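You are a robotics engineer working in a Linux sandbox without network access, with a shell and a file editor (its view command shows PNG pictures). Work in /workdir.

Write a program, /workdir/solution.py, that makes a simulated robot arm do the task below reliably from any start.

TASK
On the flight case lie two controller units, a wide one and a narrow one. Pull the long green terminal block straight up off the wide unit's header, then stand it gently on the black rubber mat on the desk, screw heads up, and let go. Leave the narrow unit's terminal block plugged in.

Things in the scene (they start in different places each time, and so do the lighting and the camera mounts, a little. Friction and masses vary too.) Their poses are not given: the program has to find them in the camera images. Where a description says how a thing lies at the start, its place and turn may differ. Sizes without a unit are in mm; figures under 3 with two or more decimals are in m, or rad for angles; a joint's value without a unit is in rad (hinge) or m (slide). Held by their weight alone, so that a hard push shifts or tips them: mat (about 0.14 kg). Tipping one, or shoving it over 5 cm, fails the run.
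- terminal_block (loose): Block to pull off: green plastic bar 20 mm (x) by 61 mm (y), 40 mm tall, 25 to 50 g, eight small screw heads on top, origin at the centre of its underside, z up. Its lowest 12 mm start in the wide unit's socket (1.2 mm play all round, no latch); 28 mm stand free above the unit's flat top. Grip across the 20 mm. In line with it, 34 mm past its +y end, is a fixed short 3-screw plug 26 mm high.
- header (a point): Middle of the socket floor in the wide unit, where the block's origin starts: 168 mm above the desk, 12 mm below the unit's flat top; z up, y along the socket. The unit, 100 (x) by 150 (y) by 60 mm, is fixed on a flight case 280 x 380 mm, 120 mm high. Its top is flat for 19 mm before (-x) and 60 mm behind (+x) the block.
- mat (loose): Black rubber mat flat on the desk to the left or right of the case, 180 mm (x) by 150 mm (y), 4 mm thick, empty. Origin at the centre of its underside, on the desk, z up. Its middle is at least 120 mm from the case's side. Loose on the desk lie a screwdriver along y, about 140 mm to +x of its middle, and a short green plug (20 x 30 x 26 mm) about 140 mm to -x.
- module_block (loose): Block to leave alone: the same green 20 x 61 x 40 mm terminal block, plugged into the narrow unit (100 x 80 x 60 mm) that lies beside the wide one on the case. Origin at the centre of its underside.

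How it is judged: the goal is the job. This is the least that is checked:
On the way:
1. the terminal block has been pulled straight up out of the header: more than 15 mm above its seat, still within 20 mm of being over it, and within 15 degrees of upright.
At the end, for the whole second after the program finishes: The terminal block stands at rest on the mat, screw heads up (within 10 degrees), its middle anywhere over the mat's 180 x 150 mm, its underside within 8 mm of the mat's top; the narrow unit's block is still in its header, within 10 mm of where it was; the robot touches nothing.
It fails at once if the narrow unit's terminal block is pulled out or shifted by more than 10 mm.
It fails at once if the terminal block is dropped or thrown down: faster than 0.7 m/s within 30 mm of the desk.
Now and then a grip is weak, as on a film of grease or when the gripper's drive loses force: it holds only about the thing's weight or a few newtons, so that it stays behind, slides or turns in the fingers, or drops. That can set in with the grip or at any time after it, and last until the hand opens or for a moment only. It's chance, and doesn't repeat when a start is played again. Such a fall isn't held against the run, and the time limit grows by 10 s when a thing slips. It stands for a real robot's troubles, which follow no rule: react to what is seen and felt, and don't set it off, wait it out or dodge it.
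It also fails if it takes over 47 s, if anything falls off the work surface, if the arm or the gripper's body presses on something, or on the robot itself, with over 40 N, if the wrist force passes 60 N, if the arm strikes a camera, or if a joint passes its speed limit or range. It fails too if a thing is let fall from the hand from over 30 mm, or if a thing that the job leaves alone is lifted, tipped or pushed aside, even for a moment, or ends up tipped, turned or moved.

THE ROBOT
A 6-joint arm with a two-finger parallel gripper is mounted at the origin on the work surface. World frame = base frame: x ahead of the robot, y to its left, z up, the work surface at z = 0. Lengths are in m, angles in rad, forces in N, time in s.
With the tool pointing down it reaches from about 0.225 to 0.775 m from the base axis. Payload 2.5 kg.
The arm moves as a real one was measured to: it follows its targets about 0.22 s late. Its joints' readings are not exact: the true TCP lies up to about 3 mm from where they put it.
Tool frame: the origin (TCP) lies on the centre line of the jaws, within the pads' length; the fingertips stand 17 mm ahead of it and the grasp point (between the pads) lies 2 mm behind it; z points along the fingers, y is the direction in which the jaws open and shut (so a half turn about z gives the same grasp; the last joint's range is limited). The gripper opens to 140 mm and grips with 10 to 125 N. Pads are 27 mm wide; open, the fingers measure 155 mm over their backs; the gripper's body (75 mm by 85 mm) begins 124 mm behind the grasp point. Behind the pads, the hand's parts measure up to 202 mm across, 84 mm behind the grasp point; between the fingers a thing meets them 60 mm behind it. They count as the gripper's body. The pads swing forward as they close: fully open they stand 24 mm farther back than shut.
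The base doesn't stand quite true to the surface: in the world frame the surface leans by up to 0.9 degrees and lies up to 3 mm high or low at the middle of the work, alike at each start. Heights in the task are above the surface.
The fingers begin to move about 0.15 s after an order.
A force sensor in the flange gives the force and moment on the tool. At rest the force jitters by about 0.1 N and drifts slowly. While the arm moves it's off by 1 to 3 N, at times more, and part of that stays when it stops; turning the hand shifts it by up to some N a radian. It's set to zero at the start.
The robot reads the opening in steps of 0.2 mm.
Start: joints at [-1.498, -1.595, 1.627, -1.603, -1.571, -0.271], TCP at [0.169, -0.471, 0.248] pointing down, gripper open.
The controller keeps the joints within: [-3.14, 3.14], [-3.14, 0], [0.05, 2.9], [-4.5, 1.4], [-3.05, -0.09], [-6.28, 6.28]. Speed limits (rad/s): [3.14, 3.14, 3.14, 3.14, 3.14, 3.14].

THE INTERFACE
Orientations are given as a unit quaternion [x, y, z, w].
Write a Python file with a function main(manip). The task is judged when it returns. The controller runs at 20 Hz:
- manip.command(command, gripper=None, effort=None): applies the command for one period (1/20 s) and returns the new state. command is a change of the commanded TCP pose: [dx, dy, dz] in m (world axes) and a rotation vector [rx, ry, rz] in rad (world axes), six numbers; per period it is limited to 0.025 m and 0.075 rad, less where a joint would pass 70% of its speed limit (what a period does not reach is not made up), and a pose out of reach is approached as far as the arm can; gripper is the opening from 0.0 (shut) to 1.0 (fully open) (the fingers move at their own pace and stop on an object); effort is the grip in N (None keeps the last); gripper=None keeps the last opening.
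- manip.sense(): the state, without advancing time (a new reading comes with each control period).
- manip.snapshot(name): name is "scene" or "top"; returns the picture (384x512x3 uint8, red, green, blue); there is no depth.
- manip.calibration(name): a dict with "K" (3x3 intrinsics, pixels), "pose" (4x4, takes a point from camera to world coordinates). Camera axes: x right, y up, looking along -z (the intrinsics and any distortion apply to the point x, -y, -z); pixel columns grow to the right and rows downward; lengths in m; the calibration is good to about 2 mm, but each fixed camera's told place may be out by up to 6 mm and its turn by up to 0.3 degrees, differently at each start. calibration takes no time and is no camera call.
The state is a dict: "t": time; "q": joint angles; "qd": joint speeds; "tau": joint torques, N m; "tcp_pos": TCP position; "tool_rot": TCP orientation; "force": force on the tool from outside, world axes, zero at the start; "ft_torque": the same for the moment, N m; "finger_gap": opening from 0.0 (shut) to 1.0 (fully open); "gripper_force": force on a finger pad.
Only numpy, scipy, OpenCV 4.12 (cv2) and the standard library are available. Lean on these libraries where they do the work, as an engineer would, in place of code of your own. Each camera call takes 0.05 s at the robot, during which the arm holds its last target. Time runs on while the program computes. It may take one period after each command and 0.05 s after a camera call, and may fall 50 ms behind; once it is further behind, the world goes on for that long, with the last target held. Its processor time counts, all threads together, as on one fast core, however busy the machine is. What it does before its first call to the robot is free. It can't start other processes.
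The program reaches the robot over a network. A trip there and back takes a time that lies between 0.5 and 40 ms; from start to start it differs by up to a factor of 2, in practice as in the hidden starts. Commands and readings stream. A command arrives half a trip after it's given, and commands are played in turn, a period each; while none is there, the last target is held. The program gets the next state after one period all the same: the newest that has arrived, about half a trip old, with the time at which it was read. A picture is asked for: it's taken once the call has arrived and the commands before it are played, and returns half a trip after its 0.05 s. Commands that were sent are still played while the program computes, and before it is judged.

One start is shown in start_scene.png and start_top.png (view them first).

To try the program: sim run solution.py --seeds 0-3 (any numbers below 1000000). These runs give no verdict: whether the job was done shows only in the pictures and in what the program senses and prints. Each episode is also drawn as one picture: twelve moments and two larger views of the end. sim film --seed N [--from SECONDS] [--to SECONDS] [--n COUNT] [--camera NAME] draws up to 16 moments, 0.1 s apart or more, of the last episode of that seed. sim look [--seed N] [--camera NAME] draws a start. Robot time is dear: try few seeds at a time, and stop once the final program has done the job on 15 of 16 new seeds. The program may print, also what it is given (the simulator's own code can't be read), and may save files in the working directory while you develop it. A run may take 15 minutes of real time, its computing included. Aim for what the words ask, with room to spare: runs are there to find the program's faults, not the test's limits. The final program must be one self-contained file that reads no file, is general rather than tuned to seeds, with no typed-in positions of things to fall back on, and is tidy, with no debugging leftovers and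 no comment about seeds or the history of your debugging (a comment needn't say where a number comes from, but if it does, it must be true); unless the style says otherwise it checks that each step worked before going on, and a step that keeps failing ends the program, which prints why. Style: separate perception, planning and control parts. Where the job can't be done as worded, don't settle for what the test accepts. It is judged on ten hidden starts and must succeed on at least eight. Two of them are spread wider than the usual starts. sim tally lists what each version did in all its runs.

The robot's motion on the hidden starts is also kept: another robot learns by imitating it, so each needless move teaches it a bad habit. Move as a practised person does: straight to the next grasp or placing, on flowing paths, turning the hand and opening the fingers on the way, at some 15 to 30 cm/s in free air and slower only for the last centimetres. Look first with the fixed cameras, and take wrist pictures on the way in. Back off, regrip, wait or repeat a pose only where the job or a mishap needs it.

View /workdir/start_scene.png

View /workdir/start_top.png

```bash
cd /workdir; ls -la; sim --help; nproc; python3 -V
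```

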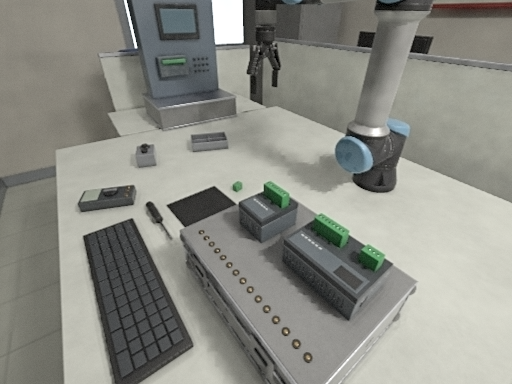

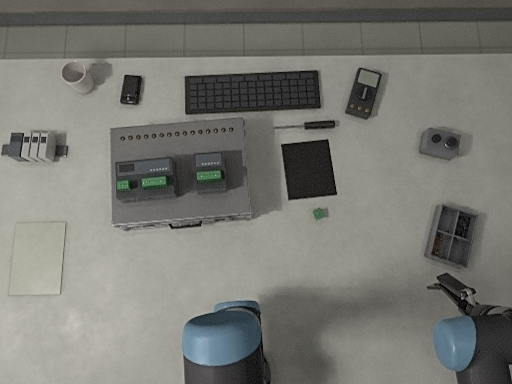

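```text
total 524
drwxr-xr-x  3 agent agent   4096 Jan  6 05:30 .
drwxr-xr-x 23 root  root    4096 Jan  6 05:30 ..
drwxr-xr-x  2 agent agent   4096 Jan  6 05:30 pics
-rw-r--r--  1 agent agent 269157 Jan  1  1970 start_scene.png
-rw-r--r--  1 agent agent 250127 Jan  1  1970 start_top.png
usage: sim [-h] {run,look,film,tally} ...

positional arguments:
  {run,look,film,tally}

options:
  -h, --help            show this help message and exit
4
Python 3.13.15
```

```bash
cd /workdir; for c in run look film tally; do sim $c --help; done; ls pics; cat > cap.py <<'E'
import numpy as np, pickle, time, glob
def main(manip):
    s=manip.sense()
    d={'s':s}
    for n in ('scene','top'):
        d[n]=manip.snapshot(n); d['c'+n]=manip.calibration(n)
    print(d['s'],d['cscene'],d['ctop'])
    pickle.dump(d,open('/workdir/cap_%d.pkl'%(int(d['top'].astype(int).sum())),'wb'))
E
sim run cap.py --seeds 0-0; ls . pics
```

```text
usage: sim run [-h] [--seeds SEEDS] [--film] program

positional arguments:
  program

options:
  -h, --help     show this help message and exit
  --seeds SEEDS
  --film
usage: sim look [-h] [--seed SEED] [--camera CAMERA]

options:
  -h, --help       show this help message and exit
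  --seed SEED
  --camera CAMERA
usage: sim film [-h] [--seed SEED] [--from START] [--to STOP] [--n N]
                [--camera CAMERA]

options:
  -h, --help       show this help message and exit
  --seed SEED
  --from START
  --to STOP
  --n N
  --camera CAMERA
usage: sim tally [-h] [program]

positional arguments:
  program

options:
  -h, --help  show this help message and exit
seed 0: ran (1.41 s)
  peaks (forces smoothed over 0.04 s; joint_speed as a share of its limit): {'wrist_N': 0.02, 'joint_speed': 0.0}
  printed:
    {'t': 0.0, 'q': array([-1.498308, -1.5945  ,  1.6272  , -1.6035  , -1.5708  , -0.271308]), 'qd': array([ 0.00047981, -0.00017909, -0.00053996, -0.00019082, -0.00019399,
            0.00013617]), 'tau': array([ 4.35899222e-02, -2.27877701e+01, -2.36888835e+01, -2.63378915e+00,
           -7.29748600e-03,  3.20406449e-03]), 'tcp_pos': array([ 0.1685353 , -0.47074862,  0.24819886]), 'tool_rot': array([ 8.17637965e-01, -5.75732713e-01, -2.57776902e-07,  2.58452490e-06]), 'force': array([0., 0., 0.]), 'ft_torque': array([-4.01364811e-05, -5.64733112e-04,  3.41612933e-04]), 'gripper_force': 0.0, 'finger_gap': 0.9997499999999999} {'K': array([[254.79260575,   0.        , 257.03354712],
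           [  0.        , 254.79260575, 190.77170601],
           [  0.        ,   0.        ,   1.        ]]), 'pose': array([[-0.8408896 , -0.32918936,  0.42958007,  0.78791118],
           [ 0.54119796, -0.51597007,  0.66398769,  0.4224102 ],
           [ 0.00307277,  0.79082821,  0.61203048,  0.53651414],
           [ 0.        ,  0.        ,  0.        ,  1.        ]])} {'K': array([[420.00824629,   0.        , 254.63903413],
           [  0.        , 420.00824629, 185.13786036],
           [  0.        ,   0.        ,   1.        ]]), 'pose': array([[-0.00729722,  0.97997177, -0.19900269,  0.27573939],
           [-0.99994846, -0.00574616,  0.00837056, -0.04393521],
           [ 0.00705941,  0.19905352,  0.97996319,  1.23982179],
           [ 0.        ,  0.        ,  0.        ,  1.        ]])}
1 run
.:
cap.py
cap_72527114.pkl
pics
start_scene.png
start_top.png

pics:
```

```bash
cd /workdir; rm cap_*.pkl; mkdir -p data; cat > cap.py <<'E'
import numpy as np, pickle, time, glob
def main(manip):
    s=manip.sense()
    d={'s':s}
    for n in ('scene','top'):
        d[n]=manip.snapshot(n); d['c'+n]=manip.calibration(n)
    d['top2']=manip.snapshot('top')
    k=int(d['top'].astype(int).sum())
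    print(k, d['cscene']['pose'][:3,3].round(3), d['ctop']['pose'][:3,3].round(3), d['ctop']['K'][0], d['cscene']['K'][0])
    pickle.dump(d,open('/workdir/data/cap_%d.pkl'%k,'wb'))
E
sim run cap.py --seeds 0-11 > cap.log; grep -v peaks cap.log; sim look --seed 1; ls pics
```

```text
seed 0: ran (1.46 s)
  printed:
    72527114 [0.788 0.422 0.537] [ 0.276 -0.044  1.24 ] [420.00824629   0.         254.63903413] [254.79260575   0.         257.03354712]
seed 1: ran (1.46 s)
  printed:
    72080329 [0.791 0.401 0.498] [ 0.258 -0.033  1.261] [420.00824629   0.         254.63903413] [254.79260575   0.         257.03354712]
seed 2: ran (1.46 s)
  printed:
    68761443 [0.807 0.428 0.522] [ 0.27  -0.016  1.266] [420.00824629   0.         254.63903413] [254.79260575   0.         257.03354712]
seed 3: ran (1.46 s)
  printed:
    69701662 [0.806 0.413 0.524] [ 0.283 -0.033  1.267] [420.00824629   0.         254.63903413] [254.79260575   0.         257.03354712]
seed 4: ran (1.46 s)
  printed:
    70693250 [0.804 0.438 0.523] [ 0.259 -0.046  1.264] [420.00824629   0.         254.63903413] [254.79260575   0.         257.03354712]
seed 5: ran (1.46 s)
  printed:
    67866656 [0.794 0.41  0.522] [ 0.268 -0.021  1.252] [420.00824629   0.         254.63903413] [254.79260575   0.         257.03354712]
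seed 6: ran (1.47 s)
  printed:
    66081990 [0.79  0.417 0.529] [ 0.295 -0.047  1.254] [420.00824629   0.         254.63903413] [254.79260575   0.         257.03354712]
seed 7: ran (1.46 s)
  printed:
    70727501 [0.782 0.405 0.498] [ 0.255 -0.043  1.245] [420.00824629   0.         254.63903413] [254.79260575   0.         257.03354712]
seed 8: ran (1.46 s)
  printed:
    65498321 [0.821 0.421 0.497] [ 0.29  -0.025  1.257] [420.00824629   0.         254.63903413] [254.79260575   0.         257.03354712]
seed 9: ran (1.46 s)
  printed:
    69151651 [0.796 0.429 0.509] [ 0.269 -0.034  1.265] [420.00824629   0.         254.63903413] [254.79260575   0.         257.03354712]
seed 10: ran (1.46 s)
  printed:
    68686110 [0.791 0.427 0.521] [ 0.295 -0.043  1.271] [420.00824629   0.         254.63903413] [254.79260575   0.         257.03354712]
seed 11: ran (1.46 s)
  printed:
    73291065 [0.783 0.439 0.521] [ 0.265 -0.041  1.271] [420.00824629   0.         254.63903413] [254.79260575   0.         257.03354712]
12 run
picture: /workdir/pics/look_1.png
look_1.png
```

```bash
cd /workdir; cat > ren.py <<'E'
import re,os,sys
t=open(sys.argv[1]).read()
for m in re.finditer(r'seed (\d+): ran.*?printed:\n\s+(\d+)',t,re.S):
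    os.rename('data/cap_%s.pkl'%m[2],'data/s%s.pkl'%m[1])
E
python3 ren.py cap.log; python3 -c "
import pickle,cv2,numpy as np
D=[pickle.load(open('data/s%d.pkl'%i,'rb')) for i in range(12)]
for n in ('top','scene'):
    cv2.imwrite('pics/all_%s.png'%n,np.vstack([np.hstack([d[n] for d in D[r*3:r*3+3]]) for r in range(4)])[...,::-1])
print((D[0]['top'].astype(float)-D[0]['top2']).std())
"
```

View /workdir/pics/all_top.png

View /workdir/pics/all_scene.png

```text
2.724042741846975
```

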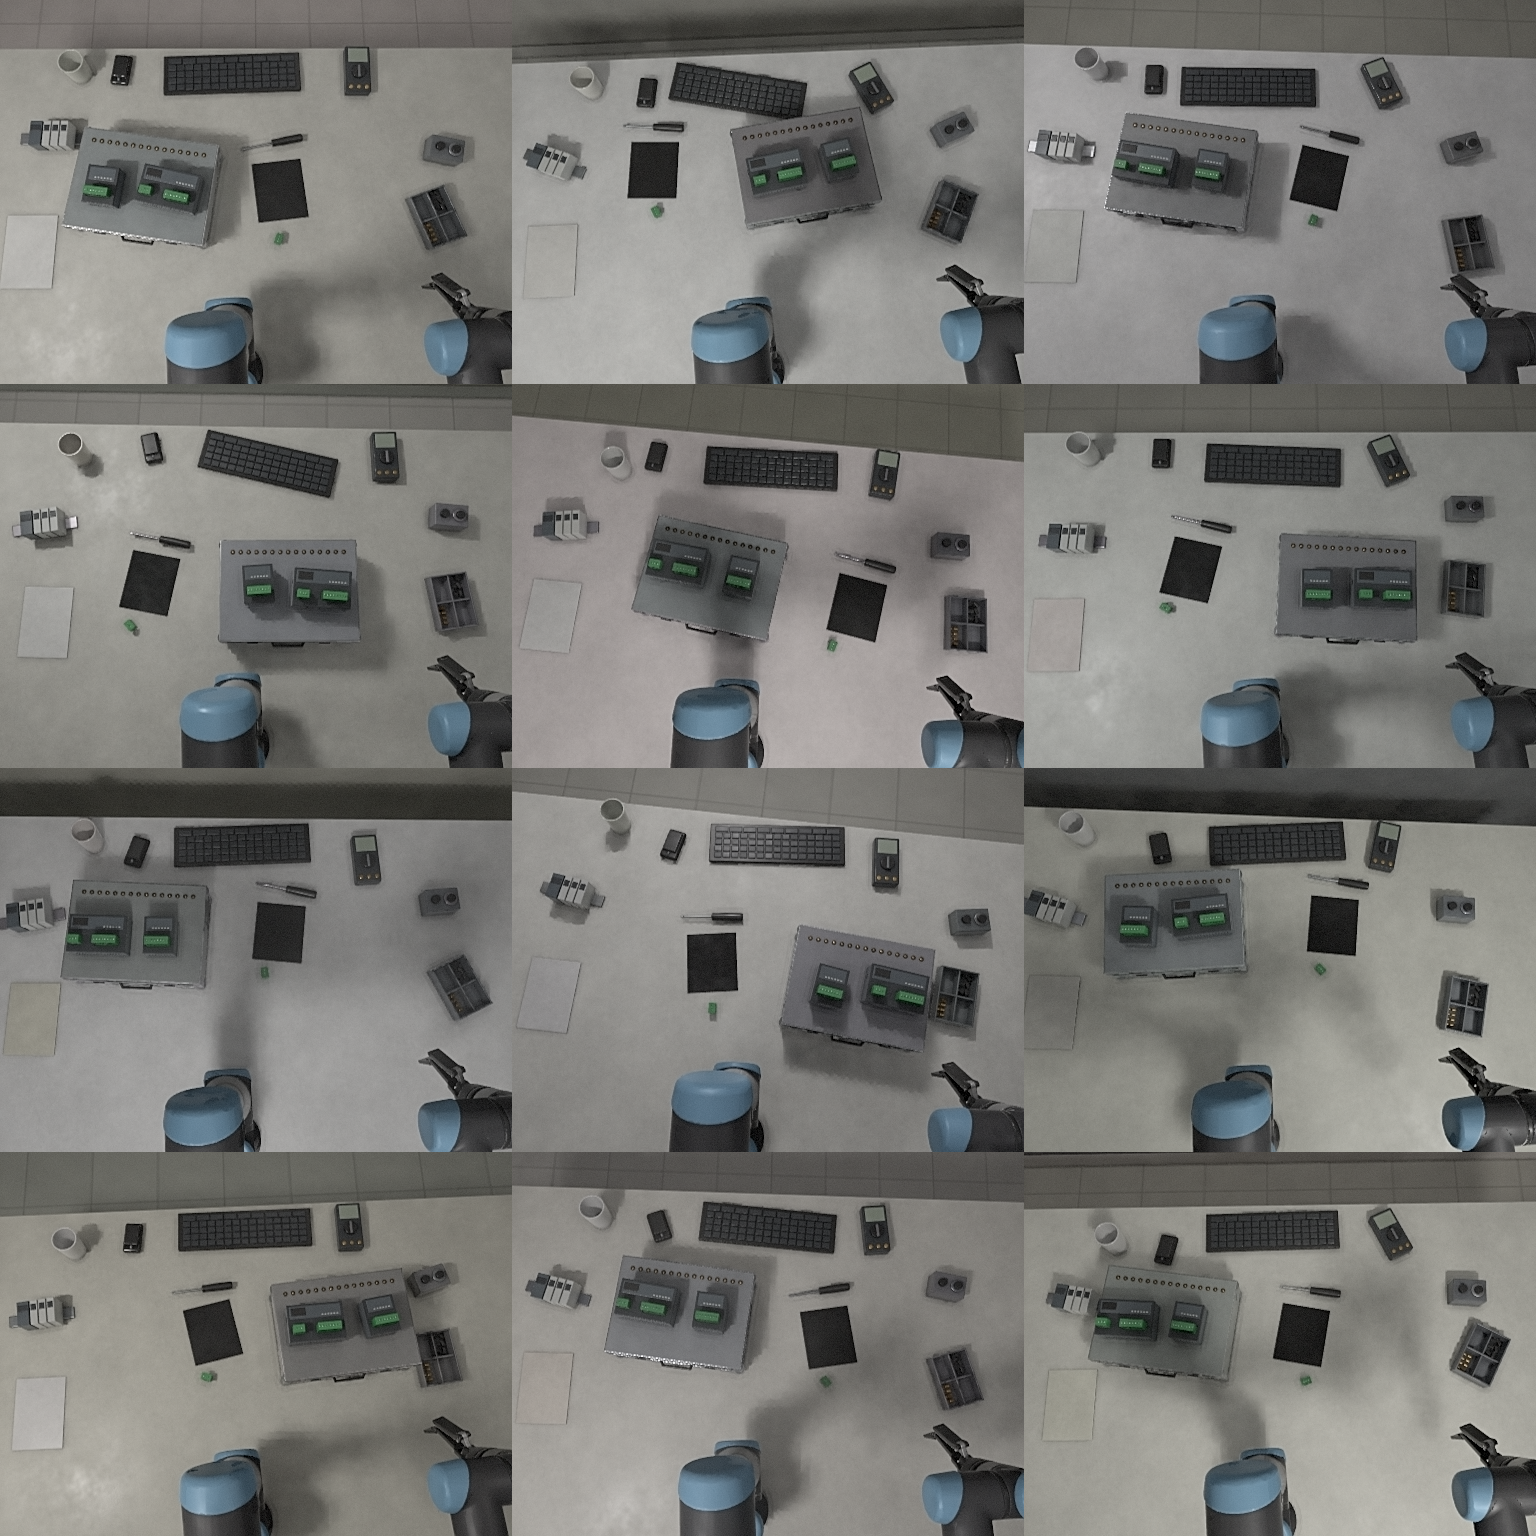

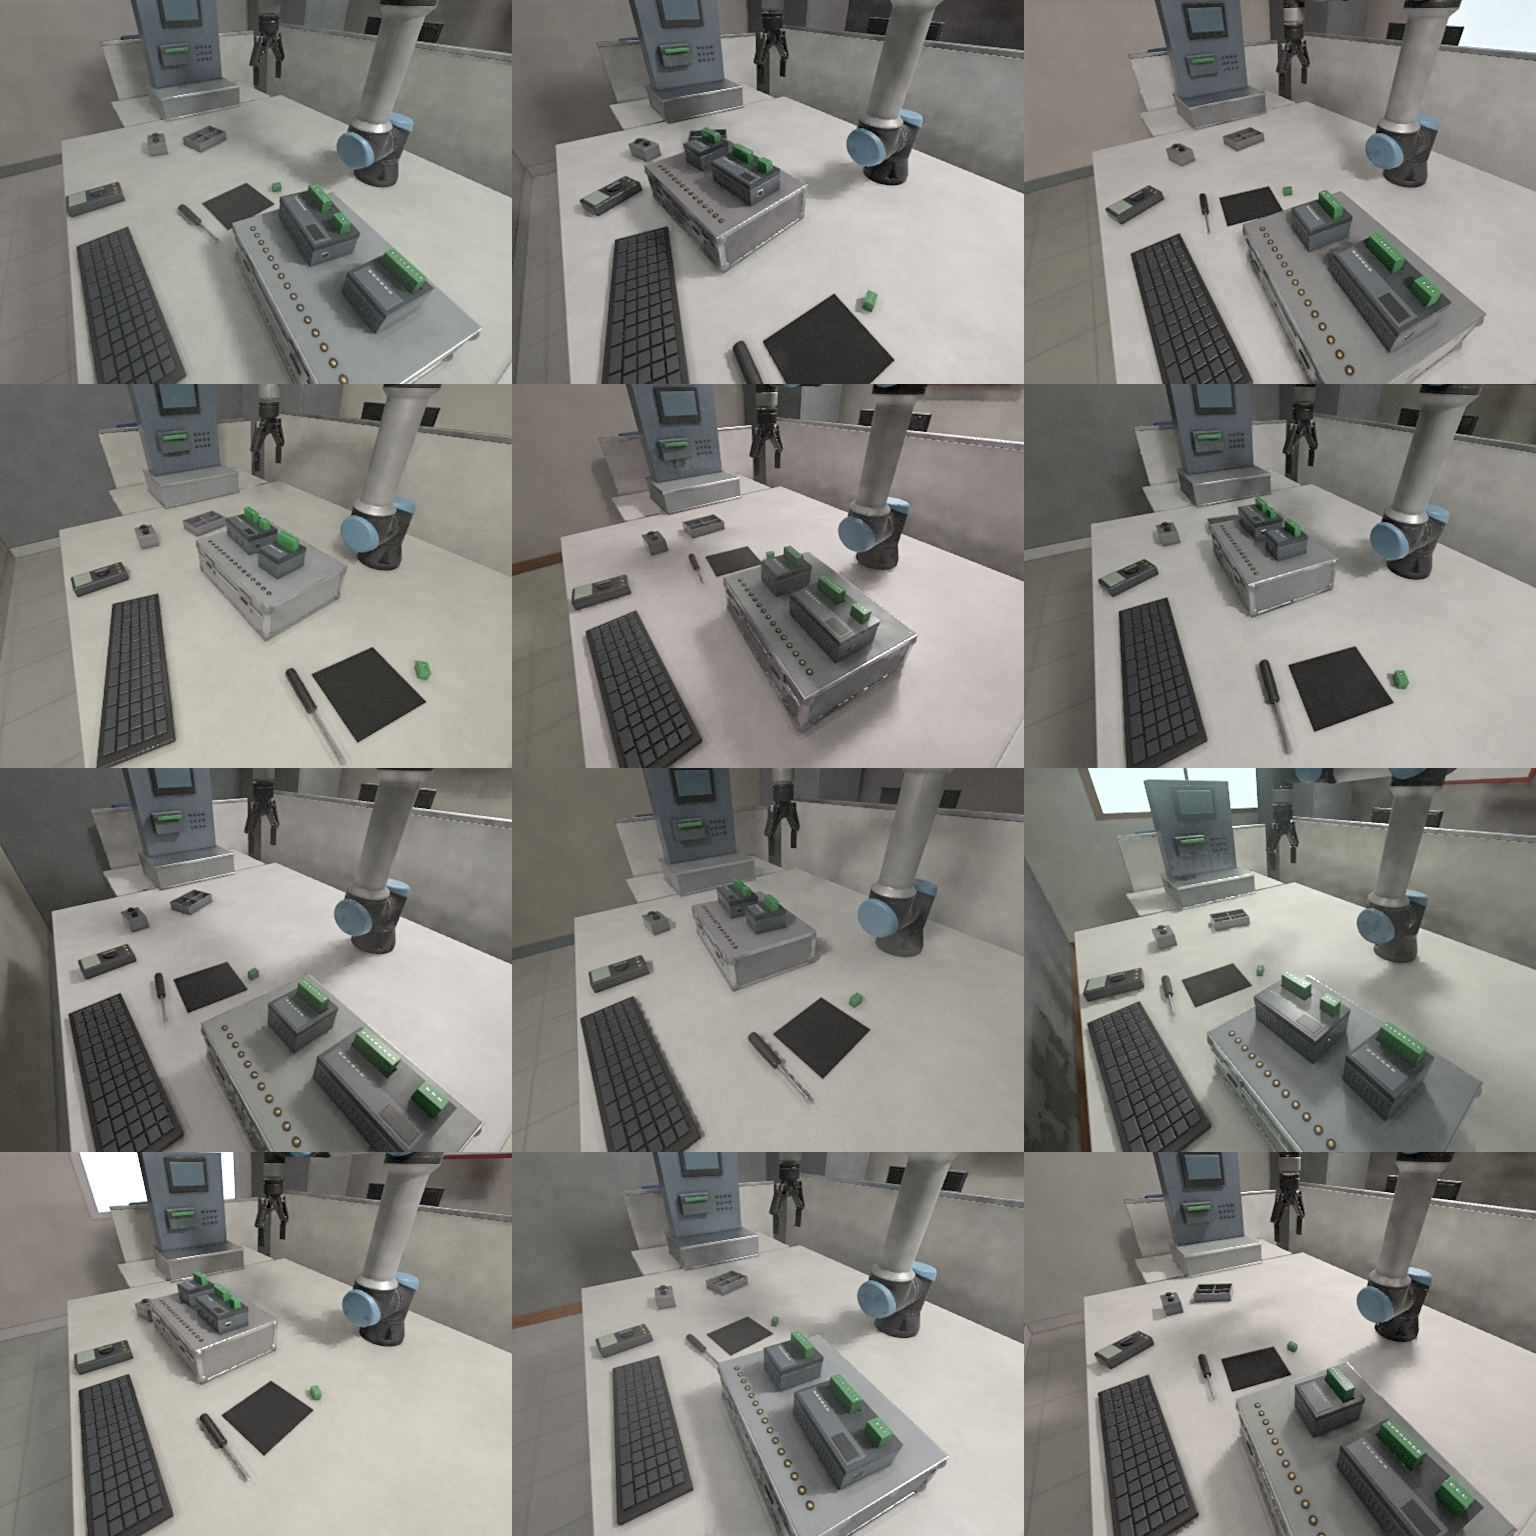

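```bash
cd /workdir; cat > zoom.py <<'E'
import pickle,cv2,numpy as np
rows=[]
for i in (0,5,6,8):
    d=pickle.load(open('data/s%d.pkl'%i,'rb')); r=[]
    for n in ('top','scene'):
        im=d[n].astype(int); g=im[...,1]-np.maximum(im[...,0],im[...,2])
        m=g>25; m[:100]=0
        ys,xs=np.nonzero(m); cx,cy=int(np.median(xs)),int(np.median(ys))
        p=cv2.copyMakeBorder(d[n],100,100,100,100,0)
        r.append(cv2.resize(p[cy+100-35:cy+100+35,cx+100-70:cx+100+70],None,fx=6,fy=6,interpolation=cv2.INTER_NEAREST))
    rows.append(np.hstack(r))
cv2.imwrite('pics/z.png',np.vstack(rows)[...,::-1])
E
python3 zoom.py
```

View /workdir/pics/z.png

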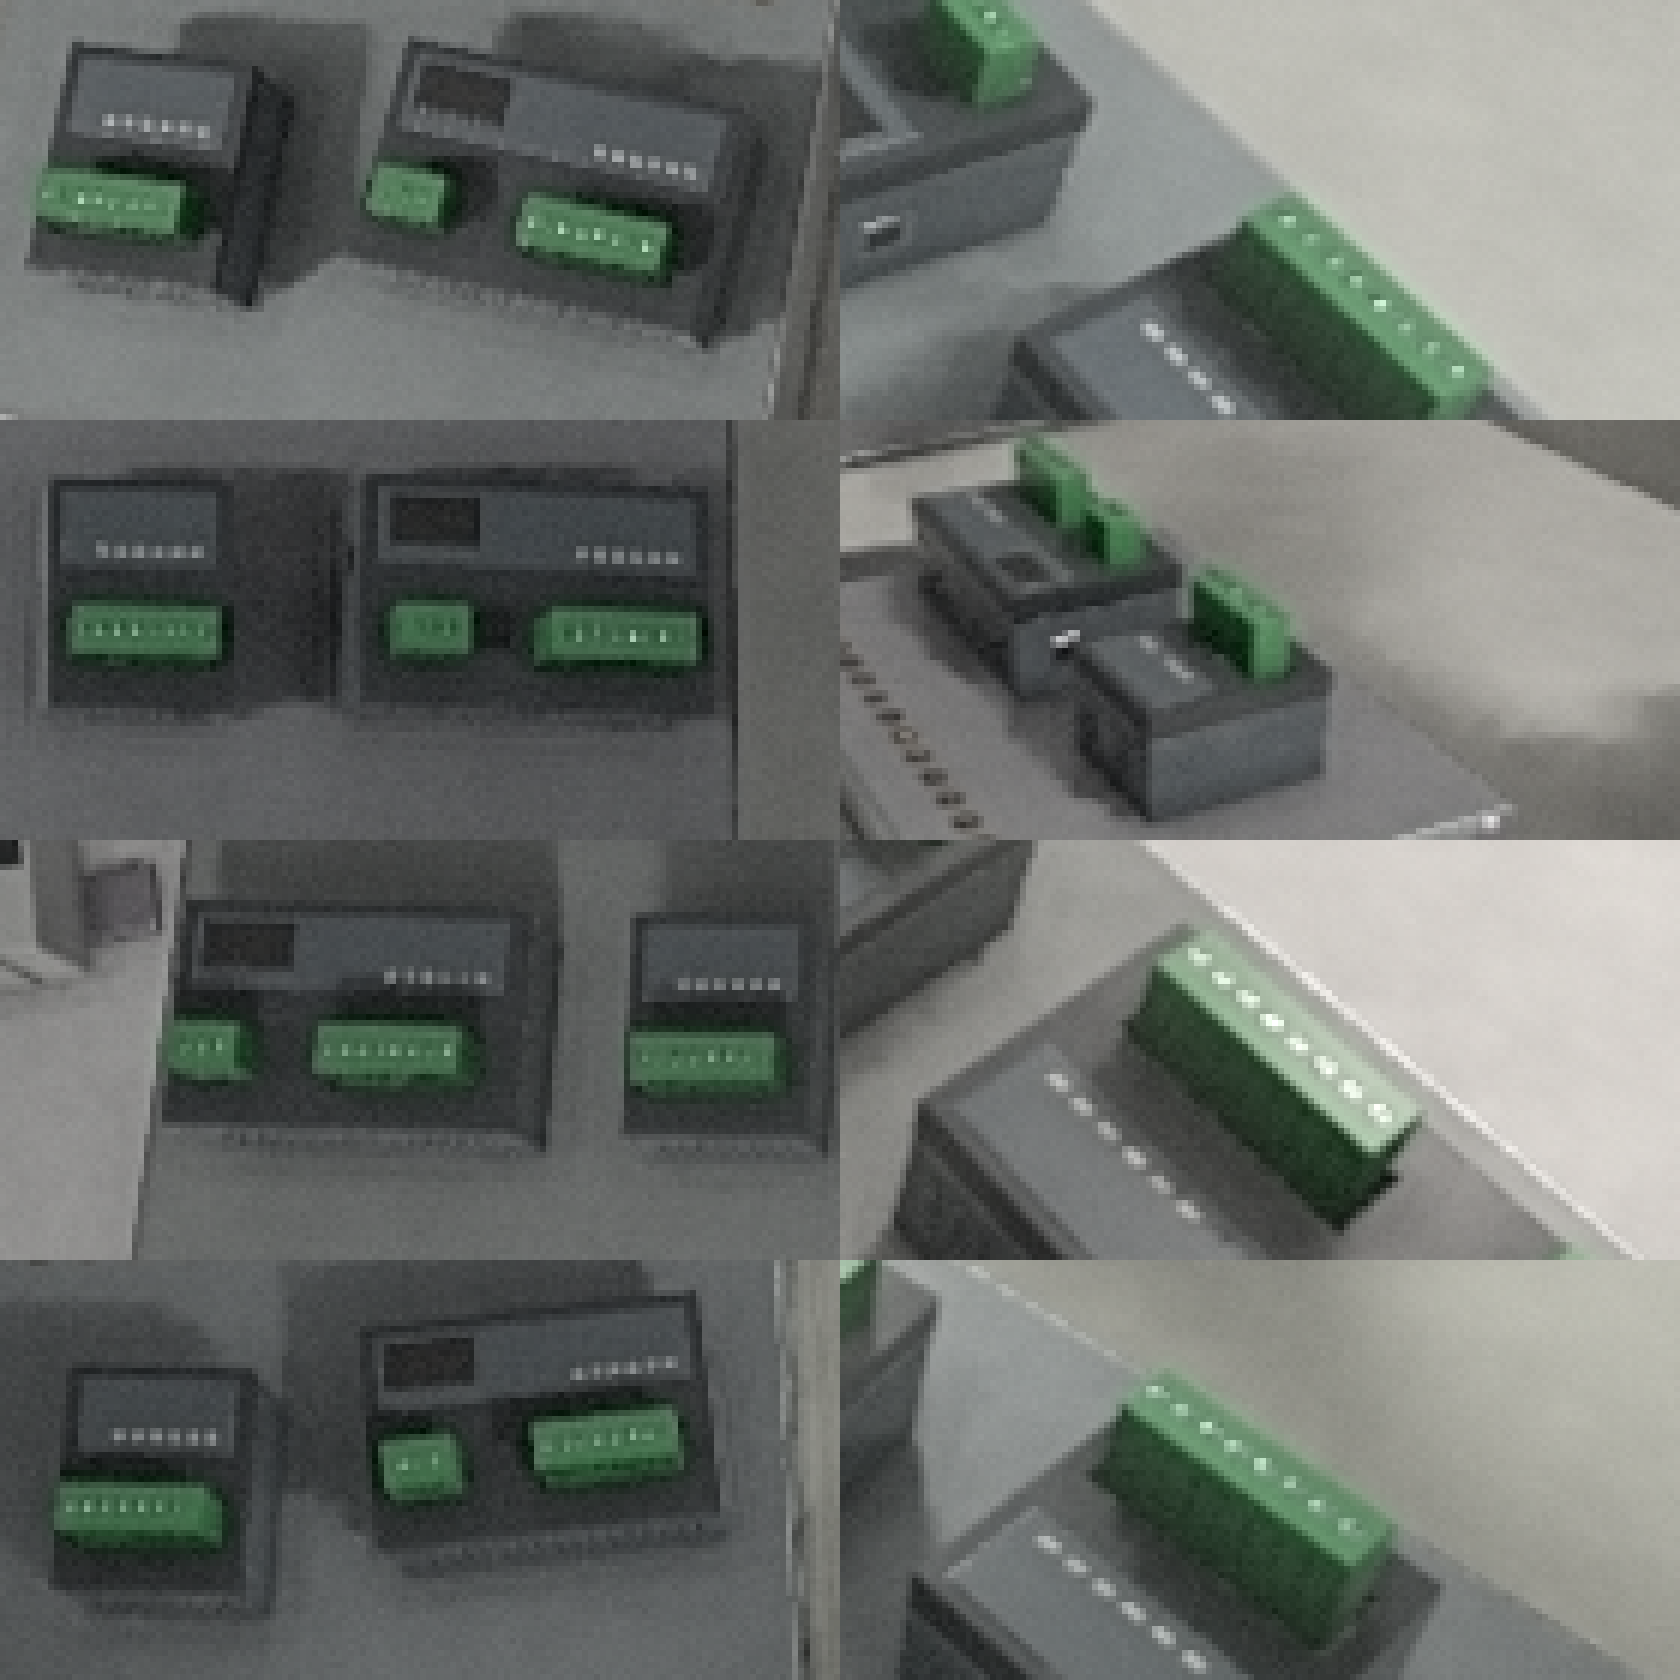

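```bash
cd /workdir; cat > per.py <<'E'
import cv2, numpy as np, itertools
from scipy.optimize import least_squares
from scipy.spatial.transform import Rotation
BLOCK=np.array([.020,.061,.040]); UNIT_TOP=.18
SIGNS=np.array(list(itertools.product((-.5,.5),repeat=3)))
class View:
    def __init__(s,im,cal):
        s.im=im; s.K=cal['K']; s.R=cal['pose'][:3,:3]*[1,-1,-1]; s.o=cal['pose'][:3,3]
        f=im.astype(np.float32); ex=f[...,1]-np.maximum(f[...,0],f[...,2])
        s.green=((ex>9)&(ex>.13*f[...,1])).astype(np.uint8)
        s.green=cv2.morphologyEx(s.green,cv2.MORPH_OPEN,np.ones((2,2),np.uint8),anchor=(0,0)) if 0 else s.green
    def project(s,P):
        c=(P-s.o)@s.R@s.K.T; return c[...,:2]/c[...,2:]
    def lift(s,px,z):
        d=np.c_[px,np.ones(len(px))]@np.linalg.inv(s.K).T@s.R.T
        return s.o+d*((z-s.o[2])/d[:,2:])
    def blobs(s):
        cs,_=cv2.findContours(s.green,cv2.RETR_EXTERNAL,cv2.CHAIN_APPROX_NONE)
        return [c[:,0].astype(float) for c in cs if cv2.contourArea(c)>12]
def sd(px,pts):
    h=cv2.convexHull(pts.astype(np.float32),returnPoints=False)[:,0]; v=pts[h]
    e=np.roll(v,-1,0)-v; n=np.c_[e[:,1],-e[:,0]]/(np.hypot(*e.T)[:,None]+1e-9)
    return (px@n.T-(v*n).sum(1)).max(1)
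def Rz(a): return Rotation.from_euler('z',a).as_matrix()
def boxes(p):
    R=Rz(p[3]); 
    return [p[:3]+(SIGNS*[.02,.061,.028]+[0,0,.014])@R.T, p[:3]+(SIGNS*[.02,p[5],p[6]]+[0,p[4],p[6]/2])@R.T]
if __name__=='__main__':
  import pickle,time
  tiles=[]
  for i in range(12):
    d=pickle.load(open('data/s%d.pkl'%i,'rb'))
    V=[View(d[n],d['c'+n]) for n in ('top','scene')]
    B=[]
    for c in V[0].blobs():
        P=V[0].lift(c,.2); (cx,cy),wh,a=cv2.minAreaRect((P[:,:2]*1000).astype(np.float32)); B.append((np.array([cx,cy])/1e3,max(wh),min(wh)))
    pairs=[(abs(np.linalg.norm(a[0]-b[0])-.078),a,b) for a in B for b in B if a[1]>50 and b[1]<50]
    e,a,b=min(pairs,key=lambda t:t[0]); u=b[0]-a[0]
    p0=np.r_[a[0],.18,np.arctan2(-u[0],u[1]),.078,.028,.026]
    out=[]
    for v in V:
        bx=boxes(p0); px=np.vstack([c for c in v.blobs() if min(sd(c,v.project(b)).min() for b in bx)<0])
        def res(p):
            return np.r_[np.min([sd(px,v.project(b)) for b in boxes(p)],0)-p[7],(p[2]-.18)*1e4,(p[4:7]-p0[4:7])*200]
        r=least_squares(res,np.r_[p0,0],loss='soft_l1',f_scale=.7,x_scale=[.001]*3+[.02]+[.001]*3+[1])
        out.append(r.x); 
        print(i,(r.x[:3]*1e3).round(1),np.degrees(r.x[3]).round(1),(r.x[4:7]*1e3).round(1),r.x[7].round(2),r.fun.std().round(2),end=' | ')
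        c=v.project(r.x[:3]+[0,.02,.01]).astype(int); im=cv2.resize(v.im,None,fx=4,fy=4,interpolation=cv2.INTER_NEAREST)
        for q in px: cv2.circle(im,tuple((q*4+2).astype(int)),1,(255,0,0),-1)
        for b in boxes(r.x): cv2.polylines(im,[cv2.convexHull((v.project(b)*4+2).astype(np.int32))],True,(255,255,0))
        im=cv2.copyMakeBorder(im,200,200,200,200,0); tiles.append(im[c[1]*4+70:c[1]*4+330,c[0]*4:c[0]*4+400])
    print('  diff',((out[1]-out[0])[:2]*1e3).round(1), len(B))
  cv2.imwrite('pics/z.png',np.vstack([np.hstack(tiles[k*4:k*4+4]) for k in range(6)])[...,::-1])
E
python3 per.py
```

View /workdir/pics/z.png

```text
0 [461.7 146.  180. ] -12.9 [80.7 26.  26.7] 0.61 0.44 | 0 [448.1 140.5 180. ] -12.9 [78.9 32.  25. ] -0.33 0.56 |   diff [-13.6  -5.5] 4
1 [512.7 -98.8 180. ] 9.8 [79.9 29.  25. ] 0.7 0.45 | 1 [522.1 -96.9 180. ] 10.4 [76.3 33.  25.5] -0.36 0.56 |   diff [9.4 1.9] 4
2 [528.6 283.4 180. ] -7.7 [78.4 25.2 25.5] -0.18 0.37 | 2 [522.1 286.1 180. ] -7.6 [77.2 31.  24.7] -0.03 0.45 |   diff [-6.5  2.7] 4
3 [ 407.4 -233.8  180. ] -3.0 [80.6 29.7 25.8] 0.6 0.32 | 3 [ 410.4 -218.5  180. ] -2.8 [74.3 29.3 25.9] 0.5 0.5 |   diff [ 3.  15.3] 4
4 [467.3 177.1 180. ] -5.7 [79.  26.7 27.6] 0.35 0.43 | 4 [465.4 176.3 180. ] -5.1 [76.1 34.6 10.4] -1.24 0.8 |   diff [-1.9 -0.8] 4
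5 [ 408.6 -346.6  180. ] -3.8 [78.1 29.9 25. ] 0.43 0.36 | 5 [ 409.7 -348.9  180. ] -4.5 [76.9 35.1 26.3] -0.04 0.53 |   diff [ 1.  -2.3] 4
6 [524.1 332.8 180. ] -1.2 [80.4 25.7 23.1] 0.56 0.46 | 6 [535.7 336.6 180. ] 0.0 [78.1 35.8 36.2] -3.86 1.51 |   diff [11.6  3.8] 4
7 [ 410.6 -399.5  180. ] -7.3 [79.2 28.8 26.2] 0.24 0.34 | 7 [ 406.8 -391.9  180. ] -7.9 [74.1 28.2 23.7] 0.44 0.43 |   diff [-3.8  7.5] 4
8 [574.4 117.7 180. ] 8.1 [81.  28.5 25.1] 0.84 0.44 | 8 [584.6 129.5 180. ] 11.1 [75.8 37.8 22.3] -3.73 1.4 |   diff [10.2 11.7] 4
9 [ 517.4 -241.   180. ] 2.5 [79.6 30.2 23.8] 0.75 0.37 | 9 [ 508.  -230.5  180. ] 2.7 [74.6 29.5 26.3] 0.14 0.48 |   diff [-9.5 10.6] 4
10 [539.5 243.6 180. ] -8.7 [79.3 24.3 26.1] 0.21 0.49 | 10 [537.7 248.1 180. ] -8.4 [78.5 30.7 26.4] -0.99 0.44 |   diff [-1.8  4.5] 4
11 [522.8 354.7 180. ] -3.8 [78.6 27.  26.9] 0.57 0.36 | 11 [529.8 353.6 180. ] -2.5 [79.1 30.7 24.3] -0.17 0.53 |   diff [ 7.  -1.1] 4
```

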